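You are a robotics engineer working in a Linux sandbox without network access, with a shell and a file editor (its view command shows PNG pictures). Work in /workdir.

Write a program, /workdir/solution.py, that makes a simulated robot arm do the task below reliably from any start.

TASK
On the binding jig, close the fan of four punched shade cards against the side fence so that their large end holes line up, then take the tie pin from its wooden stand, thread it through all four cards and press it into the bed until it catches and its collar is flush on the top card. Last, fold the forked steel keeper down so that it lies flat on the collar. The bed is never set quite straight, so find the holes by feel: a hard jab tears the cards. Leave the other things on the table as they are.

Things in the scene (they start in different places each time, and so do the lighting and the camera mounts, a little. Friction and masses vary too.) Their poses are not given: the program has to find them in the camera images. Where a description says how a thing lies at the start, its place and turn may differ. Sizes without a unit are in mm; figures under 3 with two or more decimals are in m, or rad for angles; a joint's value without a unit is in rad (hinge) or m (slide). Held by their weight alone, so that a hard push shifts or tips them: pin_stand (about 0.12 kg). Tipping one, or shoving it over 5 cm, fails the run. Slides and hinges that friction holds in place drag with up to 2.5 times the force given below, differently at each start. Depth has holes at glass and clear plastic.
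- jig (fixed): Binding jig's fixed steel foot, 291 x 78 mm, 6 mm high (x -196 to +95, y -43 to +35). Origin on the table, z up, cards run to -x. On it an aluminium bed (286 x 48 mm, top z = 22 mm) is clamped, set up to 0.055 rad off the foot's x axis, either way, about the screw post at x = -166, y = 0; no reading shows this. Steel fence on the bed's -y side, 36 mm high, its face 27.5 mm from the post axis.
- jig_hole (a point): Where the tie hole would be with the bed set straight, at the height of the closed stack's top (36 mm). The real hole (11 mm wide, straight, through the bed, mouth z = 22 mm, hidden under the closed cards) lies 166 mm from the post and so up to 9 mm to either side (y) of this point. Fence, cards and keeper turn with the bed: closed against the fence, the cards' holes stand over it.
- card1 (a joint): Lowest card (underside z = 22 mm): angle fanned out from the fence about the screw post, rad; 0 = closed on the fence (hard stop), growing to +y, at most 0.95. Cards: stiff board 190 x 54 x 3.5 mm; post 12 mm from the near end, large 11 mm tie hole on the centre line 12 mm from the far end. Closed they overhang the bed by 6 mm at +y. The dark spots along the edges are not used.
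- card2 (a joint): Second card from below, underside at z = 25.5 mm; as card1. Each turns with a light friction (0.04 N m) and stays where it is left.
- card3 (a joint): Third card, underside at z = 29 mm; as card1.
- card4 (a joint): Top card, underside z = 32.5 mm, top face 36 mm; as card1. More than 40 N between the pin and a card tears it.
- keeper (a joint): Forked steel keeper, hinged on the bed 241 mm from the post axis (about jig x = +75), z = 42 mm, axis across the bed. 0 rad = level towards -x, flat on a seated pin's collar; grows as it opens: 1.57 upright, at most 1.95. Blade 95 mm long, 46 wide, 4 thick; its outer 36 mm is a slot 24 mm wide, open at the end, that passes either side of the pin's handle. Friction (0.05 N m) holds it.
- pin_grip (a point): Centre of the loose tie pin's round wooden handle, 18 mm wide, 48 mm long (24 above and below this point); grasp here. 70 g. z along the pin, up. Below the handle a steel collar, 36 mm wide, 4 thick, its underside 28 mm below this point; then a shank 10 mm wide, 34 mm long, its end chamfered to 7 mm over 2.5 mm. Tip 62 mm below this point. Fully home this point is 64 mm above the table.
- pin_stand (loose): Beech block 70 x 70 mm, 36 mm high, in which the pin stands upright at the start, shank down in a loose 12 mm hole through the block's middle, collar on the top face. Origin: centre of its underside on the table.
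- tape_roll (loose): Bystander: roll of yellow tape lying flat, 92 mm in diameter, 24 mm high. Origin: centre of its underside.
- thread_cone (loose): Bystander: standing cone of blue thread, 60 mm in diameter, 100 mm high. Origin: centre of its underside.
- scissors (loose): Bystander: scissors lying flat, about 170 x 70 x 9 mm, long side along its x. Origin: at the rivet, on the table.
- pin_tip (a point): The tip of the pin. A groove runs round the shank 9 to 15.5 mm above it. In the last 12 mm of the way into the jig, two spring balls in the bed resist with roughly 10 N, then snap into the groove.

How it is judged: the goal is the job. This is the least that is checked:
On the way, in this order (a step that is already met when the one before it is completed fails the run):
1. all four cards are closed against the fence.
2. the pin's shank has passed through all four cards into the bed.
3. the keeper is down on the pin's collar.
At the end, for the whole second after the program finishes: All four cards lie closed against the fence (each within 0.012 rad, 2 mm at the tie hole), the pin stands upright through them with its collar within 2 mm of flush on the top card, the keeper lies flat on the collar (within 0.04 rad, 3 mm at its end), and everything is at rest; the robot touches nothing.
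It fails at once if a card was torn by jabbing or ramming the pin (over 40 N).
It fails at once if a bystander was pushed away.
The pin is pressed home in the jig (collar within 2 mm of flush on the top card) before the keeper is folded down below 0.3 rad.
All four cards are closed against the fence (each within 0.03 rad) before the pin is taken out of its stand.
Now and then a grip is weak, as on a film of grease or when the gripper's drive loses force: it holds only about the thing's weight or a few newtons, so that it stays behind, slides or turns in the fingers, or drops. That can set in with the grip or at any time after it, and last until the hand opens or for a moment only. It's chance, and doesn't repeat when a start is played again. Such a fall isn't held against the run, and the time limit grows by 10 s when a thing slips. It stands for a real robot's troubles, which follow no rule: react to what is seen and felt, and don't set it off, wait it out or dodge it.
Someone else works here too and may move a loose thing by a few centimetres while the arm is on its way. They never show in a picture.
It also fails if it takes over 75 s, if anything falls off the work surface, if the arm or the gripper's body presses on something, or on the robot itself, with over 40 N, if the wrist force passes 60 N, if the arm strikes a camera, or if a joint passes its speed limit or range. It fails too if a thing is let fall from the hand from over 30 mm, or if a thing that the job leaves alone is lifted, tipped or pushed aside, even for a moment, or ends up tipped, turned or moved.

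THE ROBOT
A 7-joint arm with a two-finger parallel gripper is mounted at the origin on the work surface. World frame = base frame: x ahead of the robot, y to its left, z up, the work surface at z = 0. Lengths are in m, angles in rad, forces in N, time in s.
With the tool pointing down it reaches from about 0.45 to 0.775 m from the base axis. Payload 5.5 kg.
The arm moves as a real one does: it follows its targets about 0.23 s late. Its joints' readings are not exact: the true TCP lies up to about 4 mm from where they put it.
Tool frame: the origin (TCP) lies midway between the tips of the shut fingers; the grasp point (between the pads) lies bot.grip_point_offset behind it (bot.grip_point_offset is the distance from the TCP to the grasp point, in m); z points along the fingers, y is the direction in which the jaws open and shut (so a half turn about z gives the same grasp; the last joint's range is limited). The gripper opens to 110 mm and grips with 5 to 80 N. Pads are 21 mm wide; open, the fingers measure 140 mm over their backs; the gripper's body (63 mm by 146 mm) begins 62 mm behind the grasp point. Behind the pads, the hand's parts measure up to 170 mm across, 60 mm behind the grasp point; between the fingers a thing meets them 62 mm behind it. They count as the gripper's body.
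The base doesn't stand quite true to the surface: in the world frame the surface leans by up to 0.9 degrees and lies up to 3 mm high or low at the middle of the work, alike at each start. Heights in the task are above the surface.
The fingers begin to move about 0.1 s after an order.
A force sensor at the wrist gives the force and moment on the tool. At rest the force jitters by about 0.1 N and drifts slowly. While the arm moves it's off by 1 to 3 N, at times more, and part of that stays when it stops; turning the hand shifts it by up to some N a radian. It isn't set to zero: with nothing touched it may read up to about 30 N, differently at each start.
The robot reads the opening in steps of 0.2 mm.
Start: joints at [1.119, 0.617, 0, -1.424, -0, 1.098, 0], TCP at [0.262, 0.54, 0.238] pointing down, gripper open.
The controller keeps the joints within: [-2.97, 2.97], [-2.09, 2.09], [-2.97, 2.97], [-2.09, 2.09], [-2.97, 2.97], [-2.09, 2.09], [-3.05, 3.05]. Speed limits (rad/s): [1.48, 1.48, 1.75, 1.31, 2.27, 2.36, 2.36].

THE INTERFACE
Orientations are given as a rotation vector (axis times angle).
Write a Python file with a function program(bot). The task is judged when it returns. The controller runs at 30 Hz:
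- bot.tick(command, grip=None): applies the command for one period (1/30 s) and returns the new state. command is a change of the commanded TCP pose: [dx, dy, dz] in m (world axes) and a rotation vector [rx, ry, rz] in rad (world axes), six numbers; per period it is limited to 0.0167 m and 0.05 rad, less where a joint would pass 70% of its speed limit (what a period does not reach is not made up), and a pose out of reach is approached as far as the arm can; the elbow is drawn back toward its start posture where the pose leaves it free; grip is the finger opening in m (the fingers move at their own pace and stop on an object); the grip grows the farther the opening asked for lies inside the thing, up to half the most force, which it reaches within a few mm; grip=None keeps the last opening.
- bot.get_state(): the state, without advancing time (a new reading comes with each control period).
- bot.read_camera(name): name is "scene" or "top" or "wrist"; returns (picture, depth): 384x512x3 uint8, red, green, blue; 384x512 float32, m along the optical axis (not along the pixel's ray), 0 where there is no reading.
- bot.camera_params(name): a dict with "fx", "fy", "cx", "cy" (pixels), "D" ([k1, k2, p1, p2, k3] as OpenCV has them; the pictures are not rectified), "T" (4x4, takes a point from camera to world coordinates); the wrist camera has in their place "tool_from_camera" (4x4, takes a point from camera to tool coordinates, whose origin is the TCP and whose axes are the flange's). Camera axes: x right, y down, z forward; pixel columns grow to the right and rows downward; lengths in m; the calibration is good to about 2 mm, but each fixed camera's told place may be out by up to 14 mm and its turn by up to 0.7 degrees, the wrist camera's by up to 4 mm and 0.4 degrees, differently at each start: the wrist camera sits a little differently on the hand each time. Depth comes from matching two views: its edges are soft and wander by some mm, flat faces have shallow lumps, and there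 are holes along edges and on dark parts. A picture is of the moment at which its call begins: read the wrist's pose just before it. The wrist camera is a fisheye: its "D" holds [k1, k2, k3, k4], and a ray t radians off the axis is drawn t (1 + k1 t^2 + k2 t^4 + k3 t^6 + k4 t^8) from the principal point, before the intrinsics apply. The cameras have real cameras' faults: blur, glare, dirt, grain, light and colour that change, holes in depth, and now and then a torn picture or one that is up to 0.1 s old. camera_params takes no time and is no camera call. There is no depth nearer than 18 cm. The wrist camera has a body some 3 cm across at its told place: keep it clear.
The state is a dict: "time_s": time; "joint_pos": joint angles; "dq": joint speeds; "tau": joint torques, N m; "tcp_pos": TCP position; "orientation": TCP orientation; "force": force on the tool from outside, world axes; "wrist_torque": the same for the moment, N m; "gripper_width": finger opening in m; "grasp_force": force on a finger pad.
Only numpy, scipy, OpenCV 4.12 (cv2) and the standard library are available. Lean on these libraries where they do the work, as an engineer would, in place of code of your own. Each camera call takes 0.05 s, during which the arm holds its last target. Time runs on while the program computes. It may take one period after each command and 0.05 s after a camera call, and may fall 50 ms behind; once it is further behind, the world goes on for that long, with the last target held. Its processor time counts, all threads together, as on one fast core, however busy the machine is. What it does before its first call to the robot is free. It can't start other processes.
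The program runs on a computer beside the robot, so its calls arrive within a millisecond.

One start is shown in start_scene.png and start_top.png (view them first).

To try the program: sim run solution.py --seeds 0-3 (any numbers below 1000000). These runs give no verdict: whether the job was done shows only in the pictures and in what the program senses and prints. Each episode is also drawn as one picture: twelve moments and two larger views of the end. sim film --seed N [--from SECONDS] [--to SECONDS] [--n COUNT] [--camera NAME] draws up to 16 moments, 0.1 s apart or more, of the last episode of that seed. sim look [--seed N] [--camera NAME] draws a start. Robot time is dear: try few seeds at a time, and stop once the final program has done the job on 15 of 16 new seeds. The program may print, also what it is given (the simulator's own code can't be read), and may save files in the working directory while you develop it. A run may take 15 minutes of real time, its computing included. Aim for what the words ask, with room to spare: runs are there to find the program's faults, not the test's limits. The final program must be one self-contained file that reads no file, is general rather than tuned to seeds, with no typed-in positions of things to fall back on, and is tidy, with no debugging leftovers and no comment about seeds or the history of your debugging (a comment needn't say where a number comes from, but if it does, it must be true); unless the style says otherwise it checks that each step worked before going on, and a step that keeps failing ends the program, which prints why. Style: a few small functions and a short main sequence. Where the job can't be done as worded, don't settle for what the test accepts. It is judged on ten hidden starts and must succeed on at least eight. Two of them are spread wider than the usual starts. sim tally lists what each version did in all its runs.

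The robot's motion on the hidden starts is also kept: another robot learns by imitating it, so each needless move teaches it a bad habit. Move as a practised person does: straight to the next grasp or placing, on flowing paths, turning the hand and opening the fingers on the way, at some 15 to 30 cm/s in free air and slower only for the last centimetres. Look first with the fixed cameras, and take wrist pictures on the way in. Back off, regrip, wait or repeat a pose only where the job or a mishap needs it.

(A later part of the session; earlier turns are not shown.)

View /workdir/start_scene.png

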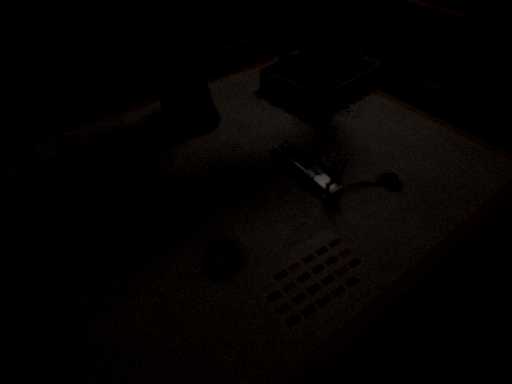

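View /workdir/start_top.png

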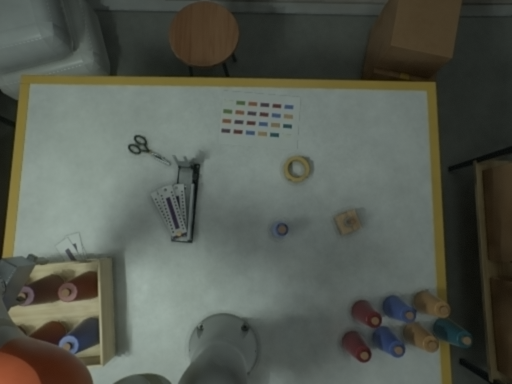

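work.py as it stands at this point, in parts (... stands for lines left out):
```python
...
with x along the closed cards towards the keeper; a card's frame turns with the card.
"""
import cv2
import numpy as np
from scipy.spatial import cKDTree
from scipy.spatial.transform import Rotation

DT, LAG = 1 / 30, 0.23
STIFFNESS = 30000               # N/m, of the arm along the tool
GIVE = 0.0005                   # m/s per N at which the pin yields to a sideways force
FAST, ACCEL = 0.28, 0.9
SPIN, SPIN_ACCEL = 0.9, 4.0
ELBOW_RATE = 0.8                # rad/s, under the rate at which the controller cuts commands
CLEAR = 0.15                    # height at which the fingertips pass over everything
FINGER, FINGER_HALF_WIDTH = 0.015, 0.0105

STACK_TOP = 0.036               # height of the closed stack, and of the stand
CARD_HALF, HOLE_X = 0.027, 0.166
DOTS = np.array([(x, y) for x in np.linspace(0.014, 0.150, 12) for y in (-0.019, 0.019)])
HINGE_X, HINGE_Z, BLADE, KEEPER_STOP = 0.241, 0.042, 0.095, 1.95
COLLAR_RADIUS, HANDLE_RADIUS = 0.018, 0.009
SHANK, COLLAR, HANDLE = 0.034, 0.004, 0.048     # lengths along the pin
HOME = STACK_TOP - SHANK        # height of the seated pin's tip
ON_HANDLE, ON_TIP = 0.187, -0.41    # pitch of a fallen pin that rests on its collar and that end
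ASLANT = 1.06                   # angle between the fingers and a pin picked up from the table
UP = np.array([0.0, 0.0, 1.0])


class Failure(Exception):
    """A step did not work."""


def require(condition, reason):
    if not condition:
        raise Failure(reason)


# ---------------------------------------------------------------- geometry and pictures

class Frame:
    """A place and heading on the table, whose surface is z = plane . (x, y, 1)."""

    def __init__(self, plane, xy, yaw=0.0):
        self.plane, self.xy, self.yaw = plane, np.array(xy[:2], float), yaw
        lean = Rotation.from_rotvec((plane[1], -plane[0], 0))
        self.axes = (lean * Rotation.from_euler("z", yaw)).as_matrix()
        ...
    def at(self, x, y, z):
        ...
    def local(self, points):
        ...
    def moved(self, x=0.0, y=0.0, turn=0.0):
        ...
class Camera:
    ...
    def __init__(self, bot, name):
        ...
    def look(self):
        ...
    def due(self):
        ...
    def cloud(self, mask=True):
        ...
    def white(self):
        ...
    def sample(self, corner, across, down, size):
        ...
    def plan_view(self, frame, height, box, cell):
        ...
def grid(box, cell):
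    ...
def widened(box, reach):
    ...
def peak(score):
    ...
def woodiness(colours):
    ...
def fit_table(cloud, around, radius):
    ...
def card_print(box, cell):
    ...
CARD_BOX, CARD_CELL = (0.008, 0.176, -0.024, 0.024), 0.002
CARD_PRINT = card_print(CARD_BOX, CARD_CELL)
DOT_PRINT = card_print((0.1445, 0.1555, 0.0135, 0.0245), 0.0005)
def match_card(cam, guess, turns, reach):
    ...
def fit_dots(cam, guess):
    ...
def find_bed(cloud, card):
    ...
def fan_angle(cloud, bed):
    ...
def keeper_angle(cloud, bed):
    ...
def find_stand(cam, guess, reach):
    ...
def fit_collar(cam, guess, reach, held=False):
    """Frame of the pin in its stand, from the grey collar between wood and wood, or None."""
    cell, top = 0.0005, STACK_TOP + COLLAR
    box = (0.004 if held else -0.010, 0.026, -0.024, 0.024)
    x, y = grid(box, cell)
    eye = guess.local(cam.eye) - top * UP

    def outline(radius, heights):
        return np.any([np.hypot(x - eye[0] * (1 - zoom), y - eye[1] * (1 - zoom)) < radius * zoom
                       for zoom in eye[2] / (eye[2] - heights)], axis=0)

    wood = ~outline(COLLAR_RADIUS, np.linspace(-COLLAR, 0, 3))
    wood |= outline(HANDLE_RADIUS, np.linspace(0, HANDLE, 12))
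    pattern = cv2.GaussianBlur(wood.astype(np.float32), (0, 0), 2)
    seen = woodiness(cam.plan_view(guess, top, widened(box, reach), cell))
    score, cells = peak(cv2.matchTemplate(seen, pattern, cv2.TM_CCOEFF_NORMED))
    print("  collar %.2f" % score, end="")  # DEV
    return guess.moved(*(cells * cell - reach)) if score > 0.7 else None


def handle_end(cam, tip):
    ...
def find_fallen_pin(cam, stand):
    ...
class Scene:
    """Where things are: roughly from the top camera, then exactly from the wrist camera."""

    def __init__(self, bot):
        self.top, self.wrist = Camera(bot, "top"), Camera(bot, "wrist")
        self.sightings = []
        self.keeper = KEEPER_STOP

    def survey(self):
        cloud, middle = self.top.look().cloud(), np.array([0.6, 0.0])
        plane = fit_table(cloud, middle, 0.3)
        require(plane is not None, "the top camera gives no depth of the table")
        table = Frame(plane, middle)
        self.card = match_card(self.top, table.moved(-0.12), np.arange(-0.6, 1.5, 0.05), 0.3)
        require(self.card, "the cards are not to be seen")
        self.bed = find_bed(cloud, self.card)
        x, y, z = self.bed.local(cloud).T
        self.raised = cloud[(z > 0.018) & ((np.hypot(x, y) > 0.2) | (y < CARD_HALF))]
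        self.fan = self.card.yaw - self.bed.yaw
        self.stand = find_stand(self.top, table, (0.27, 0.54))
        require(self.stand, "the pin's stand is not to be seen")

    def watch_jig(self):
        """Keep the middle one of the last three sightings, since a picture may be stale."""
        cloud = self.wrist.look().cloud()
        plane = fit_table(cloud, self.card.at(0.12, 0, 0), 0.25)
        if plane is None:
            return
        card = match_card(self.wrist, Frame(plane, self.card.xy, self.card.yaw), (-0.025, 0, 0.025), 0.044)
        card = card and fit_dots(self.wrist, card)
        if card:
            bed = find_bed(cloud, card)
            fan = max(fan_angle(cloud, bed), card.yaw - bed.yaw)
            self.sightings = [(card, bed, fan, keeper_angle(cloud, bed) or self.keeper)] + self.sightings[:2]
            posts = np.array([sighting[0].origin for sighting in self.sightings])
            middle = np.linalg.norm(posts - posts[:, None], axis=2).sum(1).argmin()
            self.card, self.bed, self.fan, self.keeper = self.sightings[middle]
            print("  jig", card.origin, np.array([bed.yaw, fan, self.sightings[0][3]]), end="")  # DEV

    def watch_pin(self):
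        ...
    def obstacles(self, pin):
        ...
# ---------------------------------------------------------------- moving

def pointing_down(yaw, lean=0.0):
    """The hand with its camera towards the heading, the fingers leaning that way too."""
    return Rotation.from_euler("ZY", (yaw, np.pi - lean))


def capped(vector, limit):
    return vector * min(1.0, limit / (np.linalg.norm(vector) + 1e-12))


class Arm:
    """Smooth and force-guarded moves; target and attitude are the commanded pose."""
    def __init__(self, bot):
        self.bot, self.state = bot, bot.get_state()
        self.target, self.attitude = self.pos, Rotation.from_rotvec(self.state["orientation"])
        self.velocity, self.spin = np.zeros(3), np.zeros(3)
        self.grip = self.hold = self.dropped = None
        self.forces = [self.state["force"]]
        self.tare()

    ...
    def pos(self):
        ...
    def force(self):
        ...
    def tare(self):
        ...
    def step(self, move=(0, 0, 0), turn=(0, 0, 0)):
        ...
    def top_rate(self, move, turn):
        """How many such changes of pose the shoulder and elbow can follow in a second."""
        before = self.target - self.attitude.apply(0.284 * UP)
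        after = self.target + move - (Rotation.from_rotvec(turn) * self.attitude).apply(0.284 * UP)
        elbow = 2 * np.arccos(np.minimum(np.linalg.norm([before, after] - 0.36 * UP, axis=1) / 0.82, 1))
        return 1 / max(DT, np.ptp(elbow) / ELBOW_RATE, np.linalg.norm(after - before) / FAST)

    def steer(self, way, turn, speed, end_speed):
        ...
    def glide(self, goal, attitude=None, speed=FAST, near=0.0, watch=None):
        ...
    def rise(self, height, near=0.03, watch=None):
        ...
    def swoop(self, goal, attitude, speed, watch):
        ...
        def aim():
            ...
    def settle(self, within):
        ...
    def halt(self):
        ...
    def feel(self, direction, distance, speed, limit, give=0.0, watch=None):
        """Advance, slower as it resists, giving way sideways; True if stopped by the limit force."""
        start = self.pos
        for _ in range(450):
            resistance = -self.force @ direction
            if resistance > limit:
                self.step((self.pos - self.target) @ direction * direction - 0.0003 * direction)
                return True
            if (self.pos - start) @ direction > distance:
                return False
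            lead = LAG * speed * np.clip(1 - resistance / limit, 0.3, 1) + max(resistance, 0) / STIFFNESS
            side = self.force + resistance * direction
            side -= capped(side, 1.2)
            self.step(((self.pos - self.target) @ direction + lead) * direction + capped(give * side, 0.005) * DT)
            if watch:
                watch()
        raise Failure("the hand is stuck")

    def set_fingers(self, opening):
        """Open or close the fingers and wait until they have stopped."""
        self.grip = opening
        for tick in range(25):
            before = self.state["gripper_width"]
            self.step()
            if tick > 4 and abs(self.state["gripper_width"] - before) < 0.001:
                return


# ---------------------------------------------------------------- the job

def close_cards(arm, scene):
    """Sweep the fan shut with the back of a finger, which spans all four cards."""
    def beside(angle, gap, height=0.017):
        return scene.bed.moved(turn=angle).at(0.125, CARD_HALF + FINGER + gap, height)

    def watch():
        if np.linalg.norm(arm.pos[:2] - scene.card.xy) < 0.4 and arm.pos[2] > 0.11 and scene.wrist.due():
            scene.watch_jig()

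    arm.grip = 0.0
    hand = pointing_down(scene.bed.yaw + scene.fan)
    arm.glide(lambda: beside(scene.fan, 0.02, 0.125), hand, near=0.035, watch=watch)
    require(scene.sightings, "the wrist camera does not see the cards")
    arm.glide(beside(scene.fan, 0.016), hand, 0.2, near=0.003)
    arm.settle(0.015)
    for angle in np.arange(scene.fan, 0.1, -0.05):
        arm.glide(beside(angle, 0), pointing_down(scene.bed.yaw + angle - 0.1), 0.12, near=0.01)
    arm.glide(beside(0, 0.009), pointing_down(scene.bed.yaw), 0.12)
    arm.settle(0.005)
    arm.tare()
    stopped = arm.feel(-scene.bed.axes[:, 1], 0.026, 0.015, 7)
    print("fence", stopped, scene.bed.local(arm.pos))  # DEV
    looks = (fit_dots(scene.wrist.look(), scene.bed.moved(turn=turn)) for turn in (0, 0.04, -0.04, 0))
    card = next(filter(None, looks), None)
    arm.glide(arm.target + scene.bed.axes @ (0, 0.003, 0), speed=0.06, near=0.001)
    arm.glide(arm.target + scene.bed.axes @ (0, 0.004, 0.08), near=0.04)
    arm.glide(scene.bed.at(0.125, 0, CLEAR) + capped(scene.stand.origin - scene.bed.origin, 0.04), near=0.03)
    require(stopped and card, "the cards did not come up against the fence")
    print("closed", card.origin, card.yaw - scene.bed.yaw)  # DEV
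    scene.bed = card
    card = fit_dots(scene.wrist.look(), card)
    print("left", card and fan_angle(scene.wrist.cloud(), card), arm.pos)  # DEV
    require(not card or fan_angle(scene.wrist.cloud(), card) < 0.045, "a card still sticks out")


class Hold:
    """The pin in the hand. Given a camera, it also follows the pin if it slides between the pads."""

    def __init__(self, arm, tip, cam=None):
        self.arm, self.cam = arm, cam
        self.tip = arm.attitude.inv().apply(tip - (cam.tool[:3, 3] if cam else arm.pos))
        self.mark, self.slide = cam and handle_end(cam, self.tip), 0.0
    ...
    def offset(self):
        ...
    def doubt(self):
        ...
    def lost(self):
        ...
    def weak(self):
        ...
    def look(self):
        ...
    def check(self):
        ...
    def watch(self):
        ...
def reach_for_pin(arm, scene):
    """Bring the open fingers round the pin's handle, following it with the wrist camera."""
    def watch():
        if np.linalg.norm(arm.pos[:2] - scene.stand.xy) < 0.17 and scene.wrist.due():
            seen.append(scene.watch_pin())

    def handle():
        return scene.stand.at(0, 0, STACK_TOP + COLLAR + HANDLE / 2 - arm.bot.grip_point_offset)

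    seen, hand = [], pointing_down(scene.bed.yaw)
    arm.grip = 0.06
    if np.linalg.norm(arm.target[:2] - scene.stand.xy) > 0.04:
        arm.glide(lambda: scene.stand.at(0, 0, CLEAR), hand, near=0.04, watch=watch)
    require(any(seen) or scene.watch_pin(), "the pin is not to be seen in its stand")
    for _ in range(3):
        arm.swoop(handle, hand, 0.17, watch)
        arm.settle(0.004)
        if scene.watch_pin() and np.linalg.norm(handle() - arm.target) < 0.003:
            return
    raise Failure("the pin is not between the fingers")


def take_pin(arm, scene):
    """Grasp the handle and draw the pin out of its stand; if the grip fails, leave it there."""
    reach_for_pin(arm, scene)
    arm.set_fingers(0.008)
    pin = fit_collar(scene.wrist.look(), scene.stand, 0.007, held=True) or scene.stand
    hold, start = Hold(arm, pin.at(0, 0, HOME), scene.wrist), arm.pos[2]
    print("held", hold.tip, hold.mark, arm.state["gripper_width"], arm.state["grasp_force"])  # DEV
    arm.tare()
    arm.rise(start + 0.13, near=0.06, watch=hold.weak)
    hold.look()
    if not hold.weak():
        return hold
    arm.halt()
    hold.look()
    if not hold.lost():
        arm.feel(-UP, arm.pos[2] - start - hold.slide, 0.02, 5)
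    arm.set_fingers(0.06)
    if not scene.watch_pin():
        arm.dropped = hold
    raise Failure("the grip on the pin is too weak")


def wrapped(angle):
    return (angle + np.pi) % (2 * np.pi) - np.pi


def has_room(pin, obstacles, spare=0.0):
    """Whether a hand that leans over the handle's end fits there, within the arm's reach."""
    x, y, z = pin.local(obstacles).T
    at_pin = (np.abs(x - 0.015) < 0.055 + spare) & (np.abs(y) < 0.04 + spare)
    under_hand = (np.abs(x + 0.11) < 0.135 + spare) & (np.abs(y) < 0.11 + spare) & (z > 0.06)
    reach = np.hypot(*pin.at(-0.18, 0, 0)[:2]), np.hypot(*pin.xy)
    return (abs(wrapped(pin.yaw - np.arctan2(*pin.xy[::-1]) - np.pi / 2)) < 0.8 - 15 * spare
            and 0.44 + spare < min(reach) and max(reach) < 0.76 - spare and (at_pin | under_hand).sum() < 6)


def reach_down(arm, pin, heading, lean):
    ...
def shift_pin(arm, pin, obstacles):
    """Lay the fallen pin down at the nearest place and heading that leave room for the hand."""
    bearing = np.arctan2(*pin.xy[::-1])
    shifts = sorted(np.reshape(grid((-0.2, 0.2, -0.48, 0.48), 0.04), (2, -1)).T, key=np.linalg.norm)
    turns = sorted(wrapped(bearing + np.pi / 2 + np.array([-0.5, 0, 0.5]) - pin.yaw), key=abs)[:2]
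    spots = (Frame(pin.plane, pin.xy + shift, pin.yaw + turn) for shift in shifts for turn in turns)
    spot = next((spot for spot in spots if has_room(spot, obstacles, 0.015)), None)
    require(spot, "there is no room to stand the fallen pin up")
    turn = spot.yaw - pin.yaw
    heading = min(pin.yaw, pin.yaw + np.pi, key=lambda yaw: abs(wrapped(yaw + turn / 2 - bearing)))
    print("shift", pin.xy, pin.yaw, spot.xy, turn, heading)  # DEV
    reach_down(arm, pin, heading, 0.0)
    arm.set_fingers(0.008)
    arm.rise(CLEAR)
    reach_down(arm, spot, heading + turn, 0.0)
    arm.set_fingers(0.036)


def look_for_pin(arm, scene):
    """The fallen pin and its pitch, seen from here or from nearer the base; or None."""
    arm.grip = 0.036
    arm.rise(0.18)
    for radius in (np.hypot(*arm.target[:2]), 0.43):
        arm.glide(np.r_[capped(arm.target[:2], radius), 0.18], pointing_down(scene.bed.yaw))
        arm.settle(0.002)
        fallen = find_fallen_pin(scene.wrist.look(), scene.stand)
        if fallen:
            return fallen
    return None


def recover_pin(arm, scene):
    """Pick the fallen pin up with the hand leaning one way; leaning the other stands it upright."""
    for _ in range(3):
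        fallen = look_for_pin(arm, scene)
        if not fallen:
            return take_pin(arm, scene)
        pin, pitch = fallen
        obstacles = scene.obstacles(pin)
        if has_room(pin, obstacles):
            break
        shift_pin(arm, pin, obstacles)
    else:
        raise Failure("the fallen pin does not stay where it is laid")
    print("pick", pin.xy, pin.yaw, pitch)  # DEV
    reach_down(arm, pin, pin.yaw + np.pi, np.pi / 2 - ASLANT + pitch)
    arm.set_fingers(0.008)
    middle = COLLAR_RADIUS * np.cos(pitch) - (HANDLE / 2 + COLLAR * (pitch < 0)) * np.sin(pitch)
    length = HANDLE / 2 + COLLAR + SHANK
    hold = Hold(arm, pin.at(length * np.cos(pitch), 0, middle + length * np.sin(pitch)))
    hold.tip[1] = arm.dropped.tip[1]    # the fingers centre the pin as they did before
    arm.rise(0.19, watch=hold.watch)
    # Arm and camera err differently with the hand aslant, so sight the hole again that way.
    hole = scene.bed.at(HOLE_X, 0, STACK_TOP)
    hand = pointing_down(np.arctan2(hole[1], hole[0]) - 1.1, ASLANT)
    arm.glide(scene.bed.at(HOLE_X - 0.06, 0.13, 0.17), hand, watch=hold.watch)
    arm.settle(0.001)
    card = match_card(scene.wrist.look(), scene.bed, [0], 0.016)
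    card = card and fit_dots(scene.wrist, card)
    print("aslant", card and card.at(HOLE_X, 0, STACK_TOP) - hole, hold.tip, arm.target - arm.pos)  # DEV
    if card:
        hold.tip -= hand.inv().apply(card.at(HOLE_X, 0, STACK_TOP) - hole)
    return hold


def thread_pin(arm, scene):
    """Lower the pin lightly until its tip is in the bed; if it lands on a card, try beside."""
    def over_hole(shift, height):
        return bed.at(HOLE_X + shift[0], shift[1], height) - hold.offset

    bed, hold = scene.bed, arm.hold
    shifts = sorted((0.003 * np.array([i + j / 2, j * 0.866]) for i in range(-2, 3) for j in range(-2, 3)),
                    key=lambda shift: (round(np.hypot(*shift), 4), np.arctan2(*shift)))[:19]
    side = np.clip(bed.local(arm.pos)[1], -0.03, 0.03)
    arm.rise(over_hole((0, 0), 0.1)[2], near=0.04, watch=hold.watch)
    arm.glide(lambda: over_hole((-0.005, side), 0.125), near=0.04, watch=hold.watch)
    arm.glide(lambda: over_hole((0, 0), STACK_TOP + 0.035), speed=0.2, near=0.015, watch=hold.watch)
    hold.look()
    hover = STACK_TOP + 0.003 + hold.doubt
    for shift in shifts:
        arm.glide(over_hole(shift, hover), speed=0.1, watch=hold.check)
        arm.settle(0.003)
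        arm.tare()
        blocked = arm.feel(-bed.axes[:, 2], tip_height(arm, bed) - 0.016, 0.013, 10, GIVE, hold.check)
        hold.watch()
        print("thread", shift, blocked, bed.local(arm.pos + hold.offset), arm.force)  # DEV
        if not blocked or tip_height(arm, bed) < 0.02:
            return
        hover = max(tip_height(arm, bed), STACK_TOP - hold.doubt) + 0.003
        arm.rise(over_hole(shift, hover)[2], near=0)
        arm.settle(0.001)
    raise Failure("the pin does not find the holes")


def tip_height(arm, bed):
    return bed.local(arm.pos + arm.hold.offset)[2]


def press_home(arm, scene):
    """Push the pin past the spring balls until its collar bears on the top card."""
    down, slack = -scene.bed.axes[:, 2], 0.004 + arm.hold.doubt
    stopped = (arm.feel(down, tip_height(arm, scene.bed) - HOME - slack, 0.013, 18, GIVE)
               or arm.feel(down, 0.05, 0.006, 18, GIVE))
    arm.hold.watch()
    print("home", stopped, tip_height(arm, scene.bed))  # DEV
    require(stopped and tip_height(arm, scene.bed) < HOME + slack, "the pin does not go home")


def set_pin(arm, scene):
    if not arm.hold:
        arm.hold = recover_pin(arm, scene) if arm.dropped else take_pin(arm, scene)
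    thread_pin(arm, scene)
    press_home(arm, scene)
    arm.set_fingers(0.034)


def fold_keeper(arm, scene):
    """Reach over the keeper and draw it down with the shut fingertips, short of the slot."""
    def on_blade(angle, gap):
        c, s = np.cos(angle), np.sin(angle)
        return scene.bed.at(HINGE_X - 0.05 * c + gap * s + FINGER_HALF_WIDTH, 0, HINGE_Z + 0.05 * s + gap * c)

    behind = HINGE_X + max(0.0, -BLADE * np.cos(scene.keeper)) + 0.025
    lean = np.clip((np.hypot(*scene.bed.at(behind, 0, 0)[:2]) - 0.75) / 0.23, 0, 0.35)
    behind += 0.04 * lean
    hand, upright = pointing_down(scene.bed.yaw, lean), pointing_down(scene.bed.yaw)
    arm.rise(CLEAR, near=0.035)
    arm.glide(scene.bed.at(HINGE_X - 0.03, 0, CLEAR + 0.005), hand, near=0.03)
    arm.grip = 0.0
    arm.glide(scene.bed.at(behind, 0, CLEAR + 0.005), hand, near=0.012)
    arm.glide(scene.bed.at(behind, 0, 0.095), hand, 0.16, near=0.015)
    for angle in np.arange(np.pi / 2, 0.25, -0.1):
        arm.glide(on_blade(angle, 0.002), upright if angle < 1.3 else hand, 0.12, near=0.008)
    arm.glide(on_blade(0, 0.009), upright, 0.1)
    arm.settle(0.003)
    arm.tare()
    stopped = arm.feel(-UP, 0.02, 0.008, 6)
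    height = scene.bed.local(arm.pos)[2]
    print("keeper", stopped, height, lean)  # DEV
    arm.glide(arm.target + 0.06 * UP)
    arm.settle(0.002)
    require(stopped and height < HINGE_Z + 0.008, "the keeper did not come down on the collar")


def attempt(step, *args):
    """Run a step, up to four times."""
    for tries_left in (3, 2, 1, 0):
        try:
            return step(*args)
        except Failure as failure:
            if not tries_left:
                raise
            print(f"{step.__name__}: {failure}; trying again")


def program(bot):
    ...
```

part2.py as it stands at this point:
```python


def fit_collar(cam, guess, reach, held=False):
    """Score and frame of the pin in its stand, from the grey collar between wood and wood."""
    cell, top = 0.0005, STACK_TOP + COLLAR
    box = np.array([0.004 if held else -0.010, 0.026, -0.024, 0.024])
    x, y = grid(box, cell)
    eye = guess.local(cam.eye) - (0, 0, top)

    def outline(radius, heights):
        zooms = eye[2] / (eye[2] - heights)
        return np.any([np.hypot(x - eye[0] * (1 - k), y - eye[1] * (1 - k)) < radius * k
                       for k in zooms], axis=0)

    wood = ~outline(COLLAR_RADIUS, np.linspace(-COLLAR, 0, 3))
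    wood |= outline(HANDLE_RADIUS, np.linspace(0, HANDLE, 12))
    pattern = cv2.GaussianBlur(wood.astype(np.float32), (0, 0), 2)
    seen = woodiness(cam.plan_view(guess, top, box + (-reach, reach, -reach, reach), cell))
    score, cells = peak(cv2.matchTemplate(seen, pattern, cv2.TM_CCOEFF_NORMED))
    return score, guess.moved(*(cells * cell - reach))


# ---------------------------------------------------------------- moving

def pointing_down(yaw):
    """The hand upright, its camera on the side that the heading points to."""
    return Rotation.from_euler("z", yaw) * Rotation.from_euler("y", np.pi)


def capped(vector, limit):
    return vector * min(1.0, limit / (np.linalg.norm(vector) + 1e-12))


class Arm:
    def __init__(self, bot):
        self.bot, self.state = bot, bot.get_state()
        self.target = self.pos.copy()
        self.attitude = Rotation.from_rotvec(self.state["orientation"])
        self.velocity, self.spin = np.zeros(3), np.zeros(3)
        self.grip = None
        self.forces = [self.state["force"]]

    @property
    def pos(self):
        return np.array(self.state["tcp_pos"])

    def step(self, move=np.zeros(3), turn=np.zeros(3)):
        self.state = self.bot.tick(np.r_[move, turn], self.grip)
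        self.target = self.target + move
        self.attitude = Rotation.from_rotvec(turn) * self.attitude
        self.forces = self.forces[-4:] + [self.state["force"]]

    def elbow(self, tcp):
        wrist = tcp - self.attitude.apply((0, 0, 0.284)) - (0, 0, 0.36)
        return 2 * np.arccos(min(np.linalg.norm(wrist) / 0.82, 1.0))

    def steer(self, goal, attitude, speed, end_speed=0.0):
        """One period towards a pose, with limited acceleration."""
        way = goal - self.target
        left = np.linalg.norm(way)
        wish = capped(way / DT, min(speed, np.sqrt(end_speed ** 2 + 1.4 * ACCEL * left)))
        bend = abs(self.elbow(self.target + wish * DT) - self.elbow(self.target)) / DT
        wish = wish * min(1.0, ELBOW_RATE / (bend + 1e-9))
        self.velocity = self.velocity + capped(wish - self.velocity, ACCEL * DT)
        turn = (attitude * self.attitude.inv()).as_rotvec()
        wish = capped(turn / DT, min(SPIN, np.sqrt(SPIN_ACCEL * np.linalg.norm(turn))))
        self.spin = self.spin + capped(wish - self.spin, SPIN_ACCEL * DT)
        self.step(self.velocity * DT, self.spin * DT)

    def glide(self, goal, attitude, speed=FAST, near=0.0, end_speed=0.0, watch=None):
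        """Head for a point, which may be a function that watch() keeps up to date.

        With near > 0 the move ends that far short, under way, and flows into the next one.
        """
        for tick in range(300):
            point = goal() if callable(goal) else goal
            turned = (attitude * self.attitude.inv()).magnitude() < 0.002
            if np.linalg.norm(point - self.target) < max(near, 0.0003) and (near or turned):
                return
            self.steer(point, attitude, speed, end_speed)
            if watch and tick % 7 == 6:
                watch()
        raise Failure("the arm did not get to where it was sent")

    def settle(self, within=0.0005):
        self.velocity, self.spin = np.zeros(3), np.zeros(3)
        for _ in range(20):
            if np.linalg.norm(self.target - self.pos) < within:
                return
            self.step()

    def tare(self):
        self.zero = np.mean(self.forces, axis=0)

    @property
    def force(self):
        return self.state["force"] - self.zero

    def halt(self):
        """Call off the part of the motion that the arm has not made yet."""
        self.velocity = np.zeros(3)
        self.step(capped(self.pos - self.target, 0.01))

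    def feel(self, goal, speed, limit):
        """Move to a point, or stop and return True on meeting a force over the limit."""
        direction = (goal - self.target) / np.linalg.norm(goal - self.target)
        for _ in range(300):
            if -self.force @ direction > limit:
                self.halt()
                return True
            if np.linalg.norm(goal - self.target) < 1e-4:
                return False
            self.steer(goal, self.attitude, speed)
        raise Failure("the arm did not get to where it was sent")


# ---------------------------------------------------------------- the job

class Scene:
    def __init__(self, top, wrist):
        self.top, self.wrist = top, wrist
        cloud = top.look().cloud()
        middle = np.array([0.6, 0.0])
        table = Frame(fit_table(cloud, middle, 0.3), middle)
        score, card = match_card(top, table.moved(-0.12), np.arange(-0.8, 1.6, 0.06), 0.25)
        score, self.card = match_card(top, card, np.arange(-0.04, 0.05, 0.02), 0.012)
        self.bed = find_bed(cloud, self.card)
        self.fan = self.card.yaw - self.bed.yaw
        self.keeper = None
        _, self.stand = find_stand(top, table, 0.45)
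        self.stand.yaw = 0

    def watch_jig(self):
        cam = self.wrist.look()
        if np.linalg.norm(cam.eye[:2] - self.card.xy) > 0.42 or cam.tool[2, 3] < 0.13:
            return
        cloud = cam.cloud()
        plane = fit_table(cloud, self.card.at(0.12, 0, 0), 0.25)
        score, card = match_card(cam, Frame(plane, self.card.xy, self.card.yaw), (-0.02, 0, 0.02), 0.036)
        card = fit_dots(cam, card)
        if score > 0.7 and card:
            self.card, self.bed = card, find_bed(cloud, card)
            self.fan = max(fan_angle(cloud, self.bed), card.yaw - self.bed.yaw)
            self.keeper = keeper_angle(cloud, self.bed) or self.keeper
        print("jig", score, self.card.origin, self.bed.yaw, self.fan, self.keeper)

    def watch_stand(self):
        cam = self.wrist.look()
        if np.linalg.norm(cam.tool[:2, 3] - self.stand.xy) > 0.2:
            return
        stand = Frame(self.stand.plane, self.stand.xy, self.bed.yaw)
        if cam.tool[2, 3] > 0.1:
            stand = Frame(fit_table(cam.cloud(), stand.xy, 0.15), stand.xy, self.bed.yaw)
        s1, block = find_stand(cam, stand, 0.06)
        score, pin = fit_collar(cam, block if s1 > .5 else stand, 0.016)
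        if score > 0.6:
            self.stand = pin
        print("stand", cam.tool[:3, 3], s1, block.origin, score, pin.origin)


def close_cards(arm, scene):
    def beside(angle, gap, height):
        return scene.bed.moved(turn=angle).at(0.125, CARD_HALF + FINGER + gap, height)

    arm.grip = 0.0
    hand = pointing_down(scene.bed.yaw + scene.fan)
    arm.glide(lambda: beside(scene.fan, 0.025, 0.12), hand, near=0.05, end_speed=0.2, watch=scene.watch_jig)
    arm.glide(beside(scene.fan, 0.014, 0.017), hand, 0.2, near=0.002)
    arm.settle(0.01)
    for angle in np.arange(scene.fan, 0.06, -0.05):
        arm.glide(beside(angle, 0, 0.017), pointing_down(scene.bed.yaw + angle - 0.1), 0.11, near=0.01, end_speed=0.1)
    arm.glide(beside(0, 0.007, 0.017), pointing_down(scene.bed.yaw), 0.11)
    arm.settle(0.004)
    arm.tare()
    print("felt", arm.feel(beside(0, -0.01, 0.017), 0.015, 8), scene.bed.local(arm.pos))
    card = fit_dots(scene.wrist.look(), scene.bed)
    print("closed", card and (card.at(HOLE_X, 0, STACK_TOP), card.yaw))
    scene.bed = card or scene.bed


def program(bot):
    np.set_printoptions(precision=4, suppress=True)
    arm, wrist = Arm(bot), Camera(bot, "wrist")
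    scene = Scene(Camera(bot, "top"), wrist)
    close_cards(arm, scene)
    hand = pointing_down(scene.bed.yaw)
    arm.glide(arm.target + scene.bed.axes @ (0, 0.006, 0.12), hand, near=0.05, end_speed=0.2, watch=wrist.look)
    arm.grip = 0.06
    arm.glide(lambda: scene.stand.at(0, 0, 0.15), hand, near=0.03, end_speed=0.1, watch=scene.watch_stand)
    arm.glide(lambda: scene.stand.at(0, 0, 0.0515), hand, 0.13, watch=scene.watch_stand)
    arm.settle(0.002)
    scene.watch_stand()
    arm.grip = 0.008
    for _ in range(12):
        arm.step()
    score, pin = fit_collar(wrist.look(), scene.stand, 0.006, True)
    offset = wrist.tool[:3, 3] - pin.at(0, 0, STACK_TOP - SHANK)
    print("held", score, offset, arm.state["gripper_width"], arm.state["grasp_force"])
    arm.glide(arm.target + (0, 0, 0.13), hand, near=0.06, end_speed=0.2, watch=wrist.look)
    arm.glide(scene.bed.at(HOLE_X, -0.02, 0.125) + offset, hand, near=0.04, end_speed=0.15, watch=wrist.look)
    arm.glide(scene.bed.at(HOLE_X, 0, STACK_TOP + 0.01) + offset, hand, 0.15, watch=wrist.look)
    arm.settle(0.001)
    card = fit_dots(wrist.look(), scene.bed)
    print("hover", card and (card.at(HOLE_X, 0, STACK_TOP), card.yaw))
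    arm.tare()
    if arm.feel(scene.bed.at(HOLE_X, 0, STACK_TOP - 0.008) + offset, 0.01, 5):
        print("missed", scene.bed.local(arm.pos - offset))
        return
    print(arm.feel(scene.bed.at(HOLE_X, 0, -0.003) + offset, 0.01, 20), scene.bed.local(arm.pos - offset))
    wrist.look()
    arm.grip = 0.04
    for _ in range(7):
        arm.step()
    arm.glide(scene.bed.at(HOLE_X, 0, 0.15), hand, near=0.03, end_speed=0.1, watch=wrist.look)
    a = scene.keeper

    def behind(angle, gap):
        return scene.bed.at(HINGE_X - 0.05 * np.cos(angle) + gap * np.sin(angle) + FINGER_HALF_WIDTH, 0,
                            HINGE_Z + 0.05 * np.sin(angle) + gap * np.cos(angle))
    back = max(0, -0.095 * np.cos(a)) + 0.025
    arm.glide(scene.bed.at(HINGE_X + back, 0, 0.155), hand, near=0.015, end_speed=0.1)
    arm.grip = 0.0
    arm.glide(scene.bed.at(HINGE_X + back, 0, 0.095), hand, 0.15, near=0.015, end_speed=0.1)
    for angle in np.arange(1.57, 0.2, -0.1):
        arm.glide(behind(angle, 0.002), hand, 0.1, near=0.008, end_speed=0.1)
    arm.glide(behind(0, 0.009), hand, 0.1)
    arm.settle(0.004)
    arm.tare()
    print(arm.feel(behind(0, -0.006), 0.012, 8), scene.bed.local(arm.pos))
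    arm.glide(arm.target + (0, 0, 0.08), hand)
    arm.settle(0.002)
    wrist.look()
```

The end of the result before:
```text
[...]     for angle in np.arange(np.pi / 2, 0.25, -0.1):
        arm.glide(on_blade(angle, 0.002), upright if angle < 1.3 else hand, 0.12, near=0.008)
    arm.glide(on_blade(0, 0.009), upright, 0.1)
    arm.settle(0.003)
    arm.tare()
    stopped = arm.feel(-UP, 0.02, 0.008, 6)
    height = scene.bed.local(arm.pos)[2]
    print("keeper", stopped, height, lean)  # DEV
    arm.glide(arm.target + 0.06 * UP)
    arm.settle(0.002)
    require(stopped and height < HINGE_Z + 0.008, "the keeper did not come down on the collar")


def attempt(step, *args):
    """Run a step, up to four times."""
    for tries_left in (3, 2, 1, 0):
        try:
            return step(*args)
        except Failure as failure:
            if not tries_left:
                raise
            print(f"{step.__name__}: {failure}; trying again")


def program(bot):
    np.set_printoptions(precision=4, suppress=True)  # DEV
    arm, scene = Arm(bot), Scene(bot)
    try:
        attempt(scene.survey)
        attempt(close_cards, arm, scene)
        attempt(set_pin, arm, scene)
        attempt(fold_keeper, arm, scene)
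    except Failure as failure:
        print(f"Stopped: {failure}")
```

```bash
cd /workdir; python3 - <<'E'
s=open('work.py').read()
def rep(a,b,n=1):
    global s
    assert s.count(a)==n,(a,s.count(a))
    s=s.replace(a,b)
def between(a,b,new):
    global s
    i=s.index(a);j=s.index(b,i);old=s[i:j];s=s[:i]+new+s[j:];return old
between("DT, LAG =","class Failure",'''DT, LAG = 1 / 30, 0.23
FAST, ACCEL = 0.28, 0.9             # m/s, m/s^2 in free air
SPIN, SPIN_ACCEL = 0.9, 4.0         # rad/s, rad/s^2
ELBOW_RATE = 0.8                    # rad/s, under the rate at which the controller cuts commands
SHOULDER_Z, ARM, HAND = 0.36, 0.82, 0.284   # shoulder height, shoulder to wrist, wrist to TCP
STIFFNESS = 30000                   # N/m, of the arm along the tool
GIVE = 0.0005                       # m/s per N at which the pin yields to a sideways force
CLEAR = 0.15                        # height at which the fingertips pass over everything
FINGER, FINGER_HALF_WIDTH = 0.015, 0.0105
WIDE, AJAR, PINCH = 0.06, 0.036, 0.008      # finger openings for the pin's handle

STACK_TOP = 0.036                   # height of the closed stack, and of the stand
CARD_HALF, HOLE_X = 0.027, 0.166
DOTS = np.array([(x, y) for x in np.linspace(0.014, 0.150, 12) for y in (-0.019, 0.019)])
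HINGE_X, HINGE_Z, BLADE, KEEPER_STOP = 0.241, 0.042, 0.095, 1.95
COLLAR_RADIUS, HANDLE_RADIUS = 0.018, 0.009
SHANK, COLLAR, HANDLE = 0.034, 0.004, 0.048     # lengths along the pin
HOME = STACK_TOP - SHANK            # height of the seated pin's tip
ON_HANDLE, ON_TIP = 0.187, -0.41    # pitch of a fallen pin that rests on its collar and that end
ASLANT = 1.06                       # angle between the fingers and a pin picked up from the table
UP = np.array([0.0, 0.0, 1.0])

# Places to feel for the hole: where it was seen, then two rings round that, 3 mm apart.
SEARCH = [(0.003 * ring * np.cos(angle), 0.003 * ring * np.sin(angle)) for ring in range(3)
          for angle in np.linspace(0, 2 * np.pi, max(6 * ring, 1), endpoint=False)]


''')
between("    shifts = sorted((0.003","    side = np.clip","")
rep("for shift in shifts:\n        arm.glide(over","for shift in SEARCH:\n        arm.glide(over")
rep("0.284 * UP","HAND * UP",2)
rep("        elbow = 2 * np.arccos(np.minimum(np.linalg.norm([before, after] - 0.36 * UP, axis=1) / 0.82, 1))\n","        stretch = np.linalg.norm([before, after] - SHOULDER_Z * UP, axis=1) / ARM\n        elbow = 2 * np.arccos(np.minimum(stretch, 1))\n")
rep("set_fingers(0.008)","set_fingers(PINCH)",3);rep("set_fingers(0.06)","set_fingers(WIDE)");rep("grip = 0.06","grip = WIDE")
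rep("set_fingers(0.036)","set_fingers(AJAR)");rep("set_fingers(0.034)","set_fingers(AJAR)");rep("grip = 0.036","grip = AJAR")
rep('''        for tick in range(25):
            before = self.state["gripper_width"]
            self.step()
            if tick > 4 and abs(self.state["gripper_width"] - before) < 0.001:
                return
''','''        widths = []
        while len(widths) < 6 or (len(widths) < 25 and np.ptp(widths[-3:]) > 0.004):
            self.step()
            widths.append(self.state["gripper_width"])
''')
rep('''            side = self.force + resistance * direction
            side -= capped(side, 1.2)
            self.step(((self.pos - self.target) @ direction + lead) * direction + capped(give * side, 0.005) * DT)
''','''            side = self.force + resistance * direction
            sidestep = capped(give * (side - capped(side, 1.2)), 0.005) * DT
            self.step(((self.pos - self.target) @ direction + lead) * direction + sidestep)
''')
rep("        self.grip = self.hold = self.dropped = None\n","        self.grip = None\n        self.hold = self.dropped = None     # the present Hold, and the last one that lost the pin\n")
rep('''            posts = np.array([sighting[0].origin for sighting in self.sightings])
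            middle = np.linalg.norm(posts - posts[:, None], axis=2).sum(1).argmin()
''','''            holes = np.array([sighting[1].at(HOLE_X, 0, 0) for sighting in self.sightings])
            middle = np.linalg.norm(holes - holes[:, None], axis=2).sum(1).argmin()
''')
rep('''            self.sightings = [(card, bed, fan, keeper_angle(cloud, bed) or self.keeper)] + self.sightings[:2]
''','''            keeper = keeper_angle(cloud, bed) or self.keeper
            self.sightings = [(card, bed, fan, keeper)] + self.sightings[:2]
''')
cap=between("def capped(","class Arm","");wr=between("def wrapped(","def has_room","")
rep("class Frame:",cap+wr+"class Frame:")
rep("# ---------------------------------------------------------------- geometry and pictures\n","# ---------------------------------------------------------------- geometry and pictures\n")
between("def close_cards","class Hold",'''def beside_card(bed, angle, gap, height=0.017):
    """Where the shut fingers stand with their back a gap from the edge of a card at that angle."""
    return bed.moved(turn=angle).at(0.125, CARD_HALF + FINGER + gap, height)


def reach_for_cards(arm, scene):
    """Bring the shut fingers down beside the fan, sighting the jig on the way."""
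    def watch():
        if np.linalg.norm(arm.pos[:2] - scene.card.xy) < 0.4 and arm.pos[2] > 0.11 and scene.wrist.due():
            scene.watch_jig()

    arm.grip = 0.0
    hand = pointing_down(scene.bed.yaw + scene.fan)
    arm.rise(0.1)
    arm.glide(lambda: beside_card(scene.bed, scene.fan, 0.02, 0.125), hand, near=0.035, watch=watch)
    if not scene.sightings:
        scene.watch_jig()
    require(scene.sightings, "the wrist camera does not see the cards")
    arm.glide(beside_card(scene.bed, scene.fan, 0.016), hand, 0.2, near=0.003)
    arm.settle(0.015)


def close_cards(arm, scene):
    """Sweep the fan shut with the back of a finger, which spans all four cards.

    The closed top card then gives the bed's exact frame, and with it the hole.
    """
    reach_for_cards(arm, scene)
    bed, cam = scene.bed, scene.wrist
    for angle in np.arange(scene.fan, 0.1, -0.05):
        arm.glide(beside_card(bed, angle, 0), pointing_down(bed.yaw + angle - 0.1), 0.12, near=0.01)
    arm.glide(beside_card(bed, 0, 0.010), pointing_down(bed.yaw), 0.12)
    arm.settle(0.005)
    arm.tare()
    stopped = arm.feel(-bed.axes[:, 1], 0.028, 0.016, 7)
    print("fence", stopped, bed.local(arm.pos))  # DEV
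    looks = (fit_dots(cam.look(), bed.moved(turn=turn)) for turn in (0.01, 0.05, -0.03, 0.01))
    card = next(filter(None, looks), None)
    arm.glide(arm.target + bed.axes @ (0, 0.003, 0), speed=0.06, near=0.001)
    arm.glide(arm.target + bed.axes @ (0, 0.004, 0.08), near=0.04)
    arm.glide(bed.at(0.125, 0, CLEAR) + capped(scene.stand.origin - bed.origin, 0.04), near=0.03)
    require(stopped and card, "the cards did not come up against the fence")
    print("closed", card.origin, card.yaw - bed.yaw)  # DEV
    scene.bed = card
    card = fit_dots(cam.look(), card)
    print("left", card and fan_angle(cam.cloud(), card))  # DEV
    require(not card or fan_angle(cam.cloud(), card) < 0.045, "a card still sticks out")


''')
rec=between("def has_room","def thread_pin","")
th=between("def tip_height","def press_home","")
rep("def thread_pin",th+"def thread_pin")
rep("def attempt(","# ---------------------------------------------------------------- a fallen pin\n\n"+rec+"# ---------------------------------------------------------------- main sequence\n\ndef attempt(")
between("def recover_pin","# ------",'''def pick_up_aslant(arm, pin, pitch):
    """Grasp the lying pin with the hand leaning over the handle's end, and lift it."""
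    reach_down(arm, pin, pin.yaw + np.pi, np.pi / 2 - ASLANT + pitch)
    arm.set_fingers(PINCH)
    middle = COLLAR_RADIUS * np.cos(pitch) - (HANDLE / 2 + COLLAR * (pitch < 0)) * np.sin(pitch)
    length = HANDLE / 2 + COLLAR + SHANK
    hold = Hold(arm, pin.at(length * np.cos(pitch), 0, middle + length * np.sin(pitch)))
    hold.tip[1] = arm.dropped.tip[1]    # the fingers centre the pin as they did before
    arm.rise(0.19, watch=hold.check)
    return hold


def stand_upright(arm, scene, hold):
    """Lean the hand the other way, and sight the hole again: arm and camera now err differently."""
    hole = scene.bed.at(HOLE_X, 0, STACK_TOP)
    hand = pointing_down(np.arctan2(hole[1], hole[0]) - 1.1, ASLANT)
    arm.glide(scene.bed.at(HOLE_X - 0.06, 0.13, 0.17), hand, watch=hold.check)
    arm.settle(0.001)
    card = match_card(scene.wrist.look(), scene.bed, [0], 0.016)
    card = card and fit_dots(scene.wrist, card)
    print("aslant", card and card.at(HOLE_X, 0, STACK_TOP) - hole, hold.tip, arm.target - arm.pos)  # DEV
    if card:
        hold.tip -= hand.inv().apply(card.at(HOLE_X, 0, STACK_TOP) - hole)


def recover_pin(arm, scene):
    """Take the pin up again from where it fell, on the table or back in its stand."""
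    for _ in range(3):
        fallen = look_for_pin(arm, scene)
        if not fallen:
            return take_pin(arm, scene)
        pin, pitch = fallen
        obstacles = scene.obstacles(pin)
        if has_room(pin, obstacles):
            print("pick", pin.xy, pin.yaw, pitch)  # DEV
            hold = pick_up_aslant(arm, pin, pitch)
            stand_upright(arm, scene, hold)
            return hold
        shift_pin(arm, pin, obstacles)
    raise Failure("the fallen pin does not stay where it is laid")


''')
rep("def set_pin(arm, scene):\n",'def set_pin(arm, scene):\n    """Fetch the pin unless it is still in the hand, seat it and let go."""\n')
rep("on_blade(0, 0.009)","on_blade(0, 0.010)");rep("height < HINGE_Z + 0.008","height < HINGE_Z + 0.01")
rep('''        return scene.bed.at(HINGE_X - 0.05 * c + gap * s + FINGER_HALF_WIDTH, 0, HINGE_Z + 0.05 * s + gap * c)
''','''        x, z = HINGE_X - 0.05 * c + gap * s, HINGE_Z + 0.05 * s + gap * c
        return scene.bed.at(x + FINGER_HALF_WIDTH, 0, z)
''')
rep("    lean = np.clip(","    # A far jig is reached by leaning the fingers outwards.\n    lean = np.clip(")
rep('''    def survey(self):
''','''    def survey(self):
        """Search the part of the table that the arm can reach."""
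''')
rep('''    print("  collar %.2f" % score, end="")  # DEV\n''','''    print(" c%.2f" % score, end="")  # DEV\n''')
open('work.py','w').write(s)
E
cat > injA.py <<'E'

_tp=take_pin
def take_pin(arm,scene):
    h=_tp(arm,scene);h.tip[:2]+=OFF;return h
E
cat > injB.py <<'E'

def _fault(s,g):
    if not s.log: return g
    st=s.log[-1][0]
    if st['grasp_force']>35 and st['tcp_pos'][2]>.16: s.up=1
    if hasattr(s,'up') and st['tcp_pos'][2]<.08 and g==PINCH: return LOOSE
    return g
E
run(){ sim run dev.py --seeds $1 | sed -f filt | grep -v drawn; }
(sed 's/\[:2\]) - 0.75) \/ 0.23/[:2]) - 0.68) \/ 0.23/' work.py; cat rec.py injA.py; echo "OFF=(0.0011,0.0011)") > dev.py; run 0
(cat work.py rec.py injA.py; echo "OFF=(-0.002,-0.003)") > dev.py; run 5
(cat work.py rec.py injB.py; echo "LOOSE=0.0184") > dev.py; run 1
cat work.py rec.py drop.py > dev.py; run 10
```

```text
seed 0: ran (22.52 s, 0.18 s of it while the program computed)
  peaks (forces smoothed over 0.04 s; joint_speed as a share of its limit): {'wrist_N': 19.02, 'joint_speed': 0.57}
  printed:
    fence True [0.1253 0.0422 0.0171]
    closed [ 0.3996  0.0448 -0.0004] 0.01959167398032563
    left 0.001856885735299579
     c0.92 c0.92 c0.92 c0.95 c0.93 c0.90 c0.94held [-0.0006 -0.0004  0.0497] 0.008 0.017263999999999998 40.00336388275173
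     h-1.0/40 h1.0/40 h1.5/40 h1.0/40 h1.0/40 h1.5/40 h1.5/40 h2.5/40thread (np.float64(0.0), np.float64(0.0)) False [0.1651 0.0012 0.0159] [-0.5225  1.502   1.5451]
     h2.5/40home True 0.0017795499913047972
    keeper True 0.04229955572924061 0.0
    log 3376 t=21.1
1 run
seed 5: ran (27.21 s, 0.19 s of it while the program computed)
  peaks (forces smoothed over 0.04 s; joint_speed as a share of its limit): {'wrist_N': 17.79, 'joint_speed': 0.58}
  printed:
    fence True [0.1253 0.0404 0.0171]
    closed [ 0.437   0.0902 -0.0032] 0.004784174118824314
    left 0.0007306519576591015
     c0.86 c0.92 c0.95 c0.96 c0.95 c0.93 c0.84held [-0.0008 -0.0011  0.0499] 0.009500000000000001 0.017263999999999998 39.99885669691139
     h-0.5/40 h-6.0/40 h-4.0/40 h-3.5/40 h-3.5/40 h-3.5/40 h-3.0/40 h-3.0/40 h-3.5/40thread (np.float64(0.0), np.float64(0.0)) True [0.1662 0.     0.0378] [-1.2096 -0.5302 12.6397]
     h-4.0/40thread (np.float64(0.003), np.float64(0.0)) True [0.1689 0.     0.0377] [-1.9143  0.1559 12.7515]
     h-3.0/40thread (np.float64(0.0015000000000000005), np.float64(0.002598076211353316)) True [0.1678 0.0024 0.0379] [-0.6532 -0.2272 12.7182]
     h-3.5/40thread (np.float64(-0.0014999999999999994), np.float64(0.0025980762113533163)) True [0.165  0.0027 0.0378] [-0.318  -0.4514 14.2103]
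     h-3.5/40thread (np.float64(-0.003), np.float64(3.6739403974420597e-19)) True [0.1634 0.0003 0.038 ] [-0.7344  0.3324 12.6361]
     h-3.5/40thread (np.float64(-0.0015000000000000013), np.float64(-0.002598076211353315)) True [ 0.1646 -0.0023  0.0378] [-0.9978  0.2418 12.9462]
     h-3.0/40thread (np.float64(0.001499999999999998), np.float64(-0.002598076211353317)) False [ 0.1677 -0.003   0.0159] [-0.6055 -1.9522  3.8862]
     h-3.5/40home True 0.0038261163024975423
    keeper True 0.04447505802228538 0.0
    log 0036 t=25.8
1 run
seed 1: ran (26.52 s, 0.16 s of it while the program computed)
  peaks (forces smoothed over 0.04 s; joint_speed as a share of its limit): {'wrist_N': 17.48, 'joint_speed': 0.58}
  printed:
    fence True [0.1253 0.0423 0.0171]
    closed [ 0.4539  0.09   -0.0007] 0.044637173390247725
    left 0.008538463248954917
     c0.88 moved [ 0.0133 -0.0193] [-0.0005  0.1883  0.1379]
     c0.93 c0.95 c0.96 c0.96 c0.95 c0.95 c0.97held [-0.0004  0.0032  0.0499] 0.009500000000000001 0.017263999999999998 39.94955686357571
     h0.5/40 h0.5/40 h0.5/40 h1.0/40 h1.0/40 h1.0/40 h1.0/40 h0.5/40 h0.0/40 h3.0/0thread (np.float64(0.0), np.float64(0.0)) False [0.1658 0.0001 0.0158] [ 0.0632 -0.0389  1.163 ]
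     h-14.0/9home True -0.012269900910106038
    keeper True 0.042571003466929436 0.0
    log 5825 t=25.1
1 run
seed 10: ran (55.48 s, 0.17 s of it while the program computed)
  peaks (forces smoothed over 0.04 s; joint_speed as a share of its limit): {'wrist_N': 17.38, 'joint_speed': 0.61}
  printed:
    fence True [0.1254 0.0392 0.0172]
    closed [ 0.4612  0.0347 -0.0025] 0.02827876364759463
    left 0.005383464527592186
     c0.92 c0.93 c0.95 c0.95 c0.94 c0.92 c0.94held [-0.0005  0.0036  0.0497] 0.0085 0.017263999999999998 39.98375851944729
     h0.5/40 h0.5/40 h1.0/40 h0.5/40 h50.0/0set_pin: the pin fell out of the hand; trying again
    fallen 71 68 [ 0.6141 -0.0529  0.0192] [0.0126 0.0048]
    shift [ 0.6141 -0.0529] -1.7130286303832891 [0.4541 0.1071] -2.585306562007151 1.428564023206504
    fallen 84 80 [0.4524 0.1167 0.0159] [0.0137 0.0048]
    pick [0.4524 0.1167] 1.9503593865285078 0.187
    aslant [ 0.0038  0.0013 -0.003 ] [0.0541 0.0036 0.0243] [0.0003 0.0003 0.0008]
    thread (np.float64(0.0), np.float64(0.0)) True [ 0.1661 -0.0001  0.0319] [-1.3153  0.7395 11.01  ]
    thread (np.float64(0.003), np.float64(0.0)) True [ 0.1689 -0.0003  0.032 ] [-2.1506  0.9411 11.6686]
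    thread (np.float64(0.0015000000000000005), np.float64(0.002598076211353316)) True [0.1678 0.0022 0.0322] [-0.1188  0.106  11.6982]
    thread (np.float64(-0.0014999999999999994), np.float64(0.0025980762113533163)) True [0.1649 0.0024 0.0323] [ 1.104   0.5695 11.9669]
    thread (np.float64(-0.003), np.float64(3.6739403974420597e-19)) True [0.1633 0.     0.0322] [ 0.3658  1.8697 12.2624]
    thread (np.float64(-0.0015000000000000013), np.float64(-0.002598076211353315)) False [ 0.166  -0.0027  0.0158] [ 0.7143 -0.2827  0.4017]
    home True -0.0019575832000506273
    keeper True 0.044944320027603436 0.0
    log 7265 t=54.1
1 run
```

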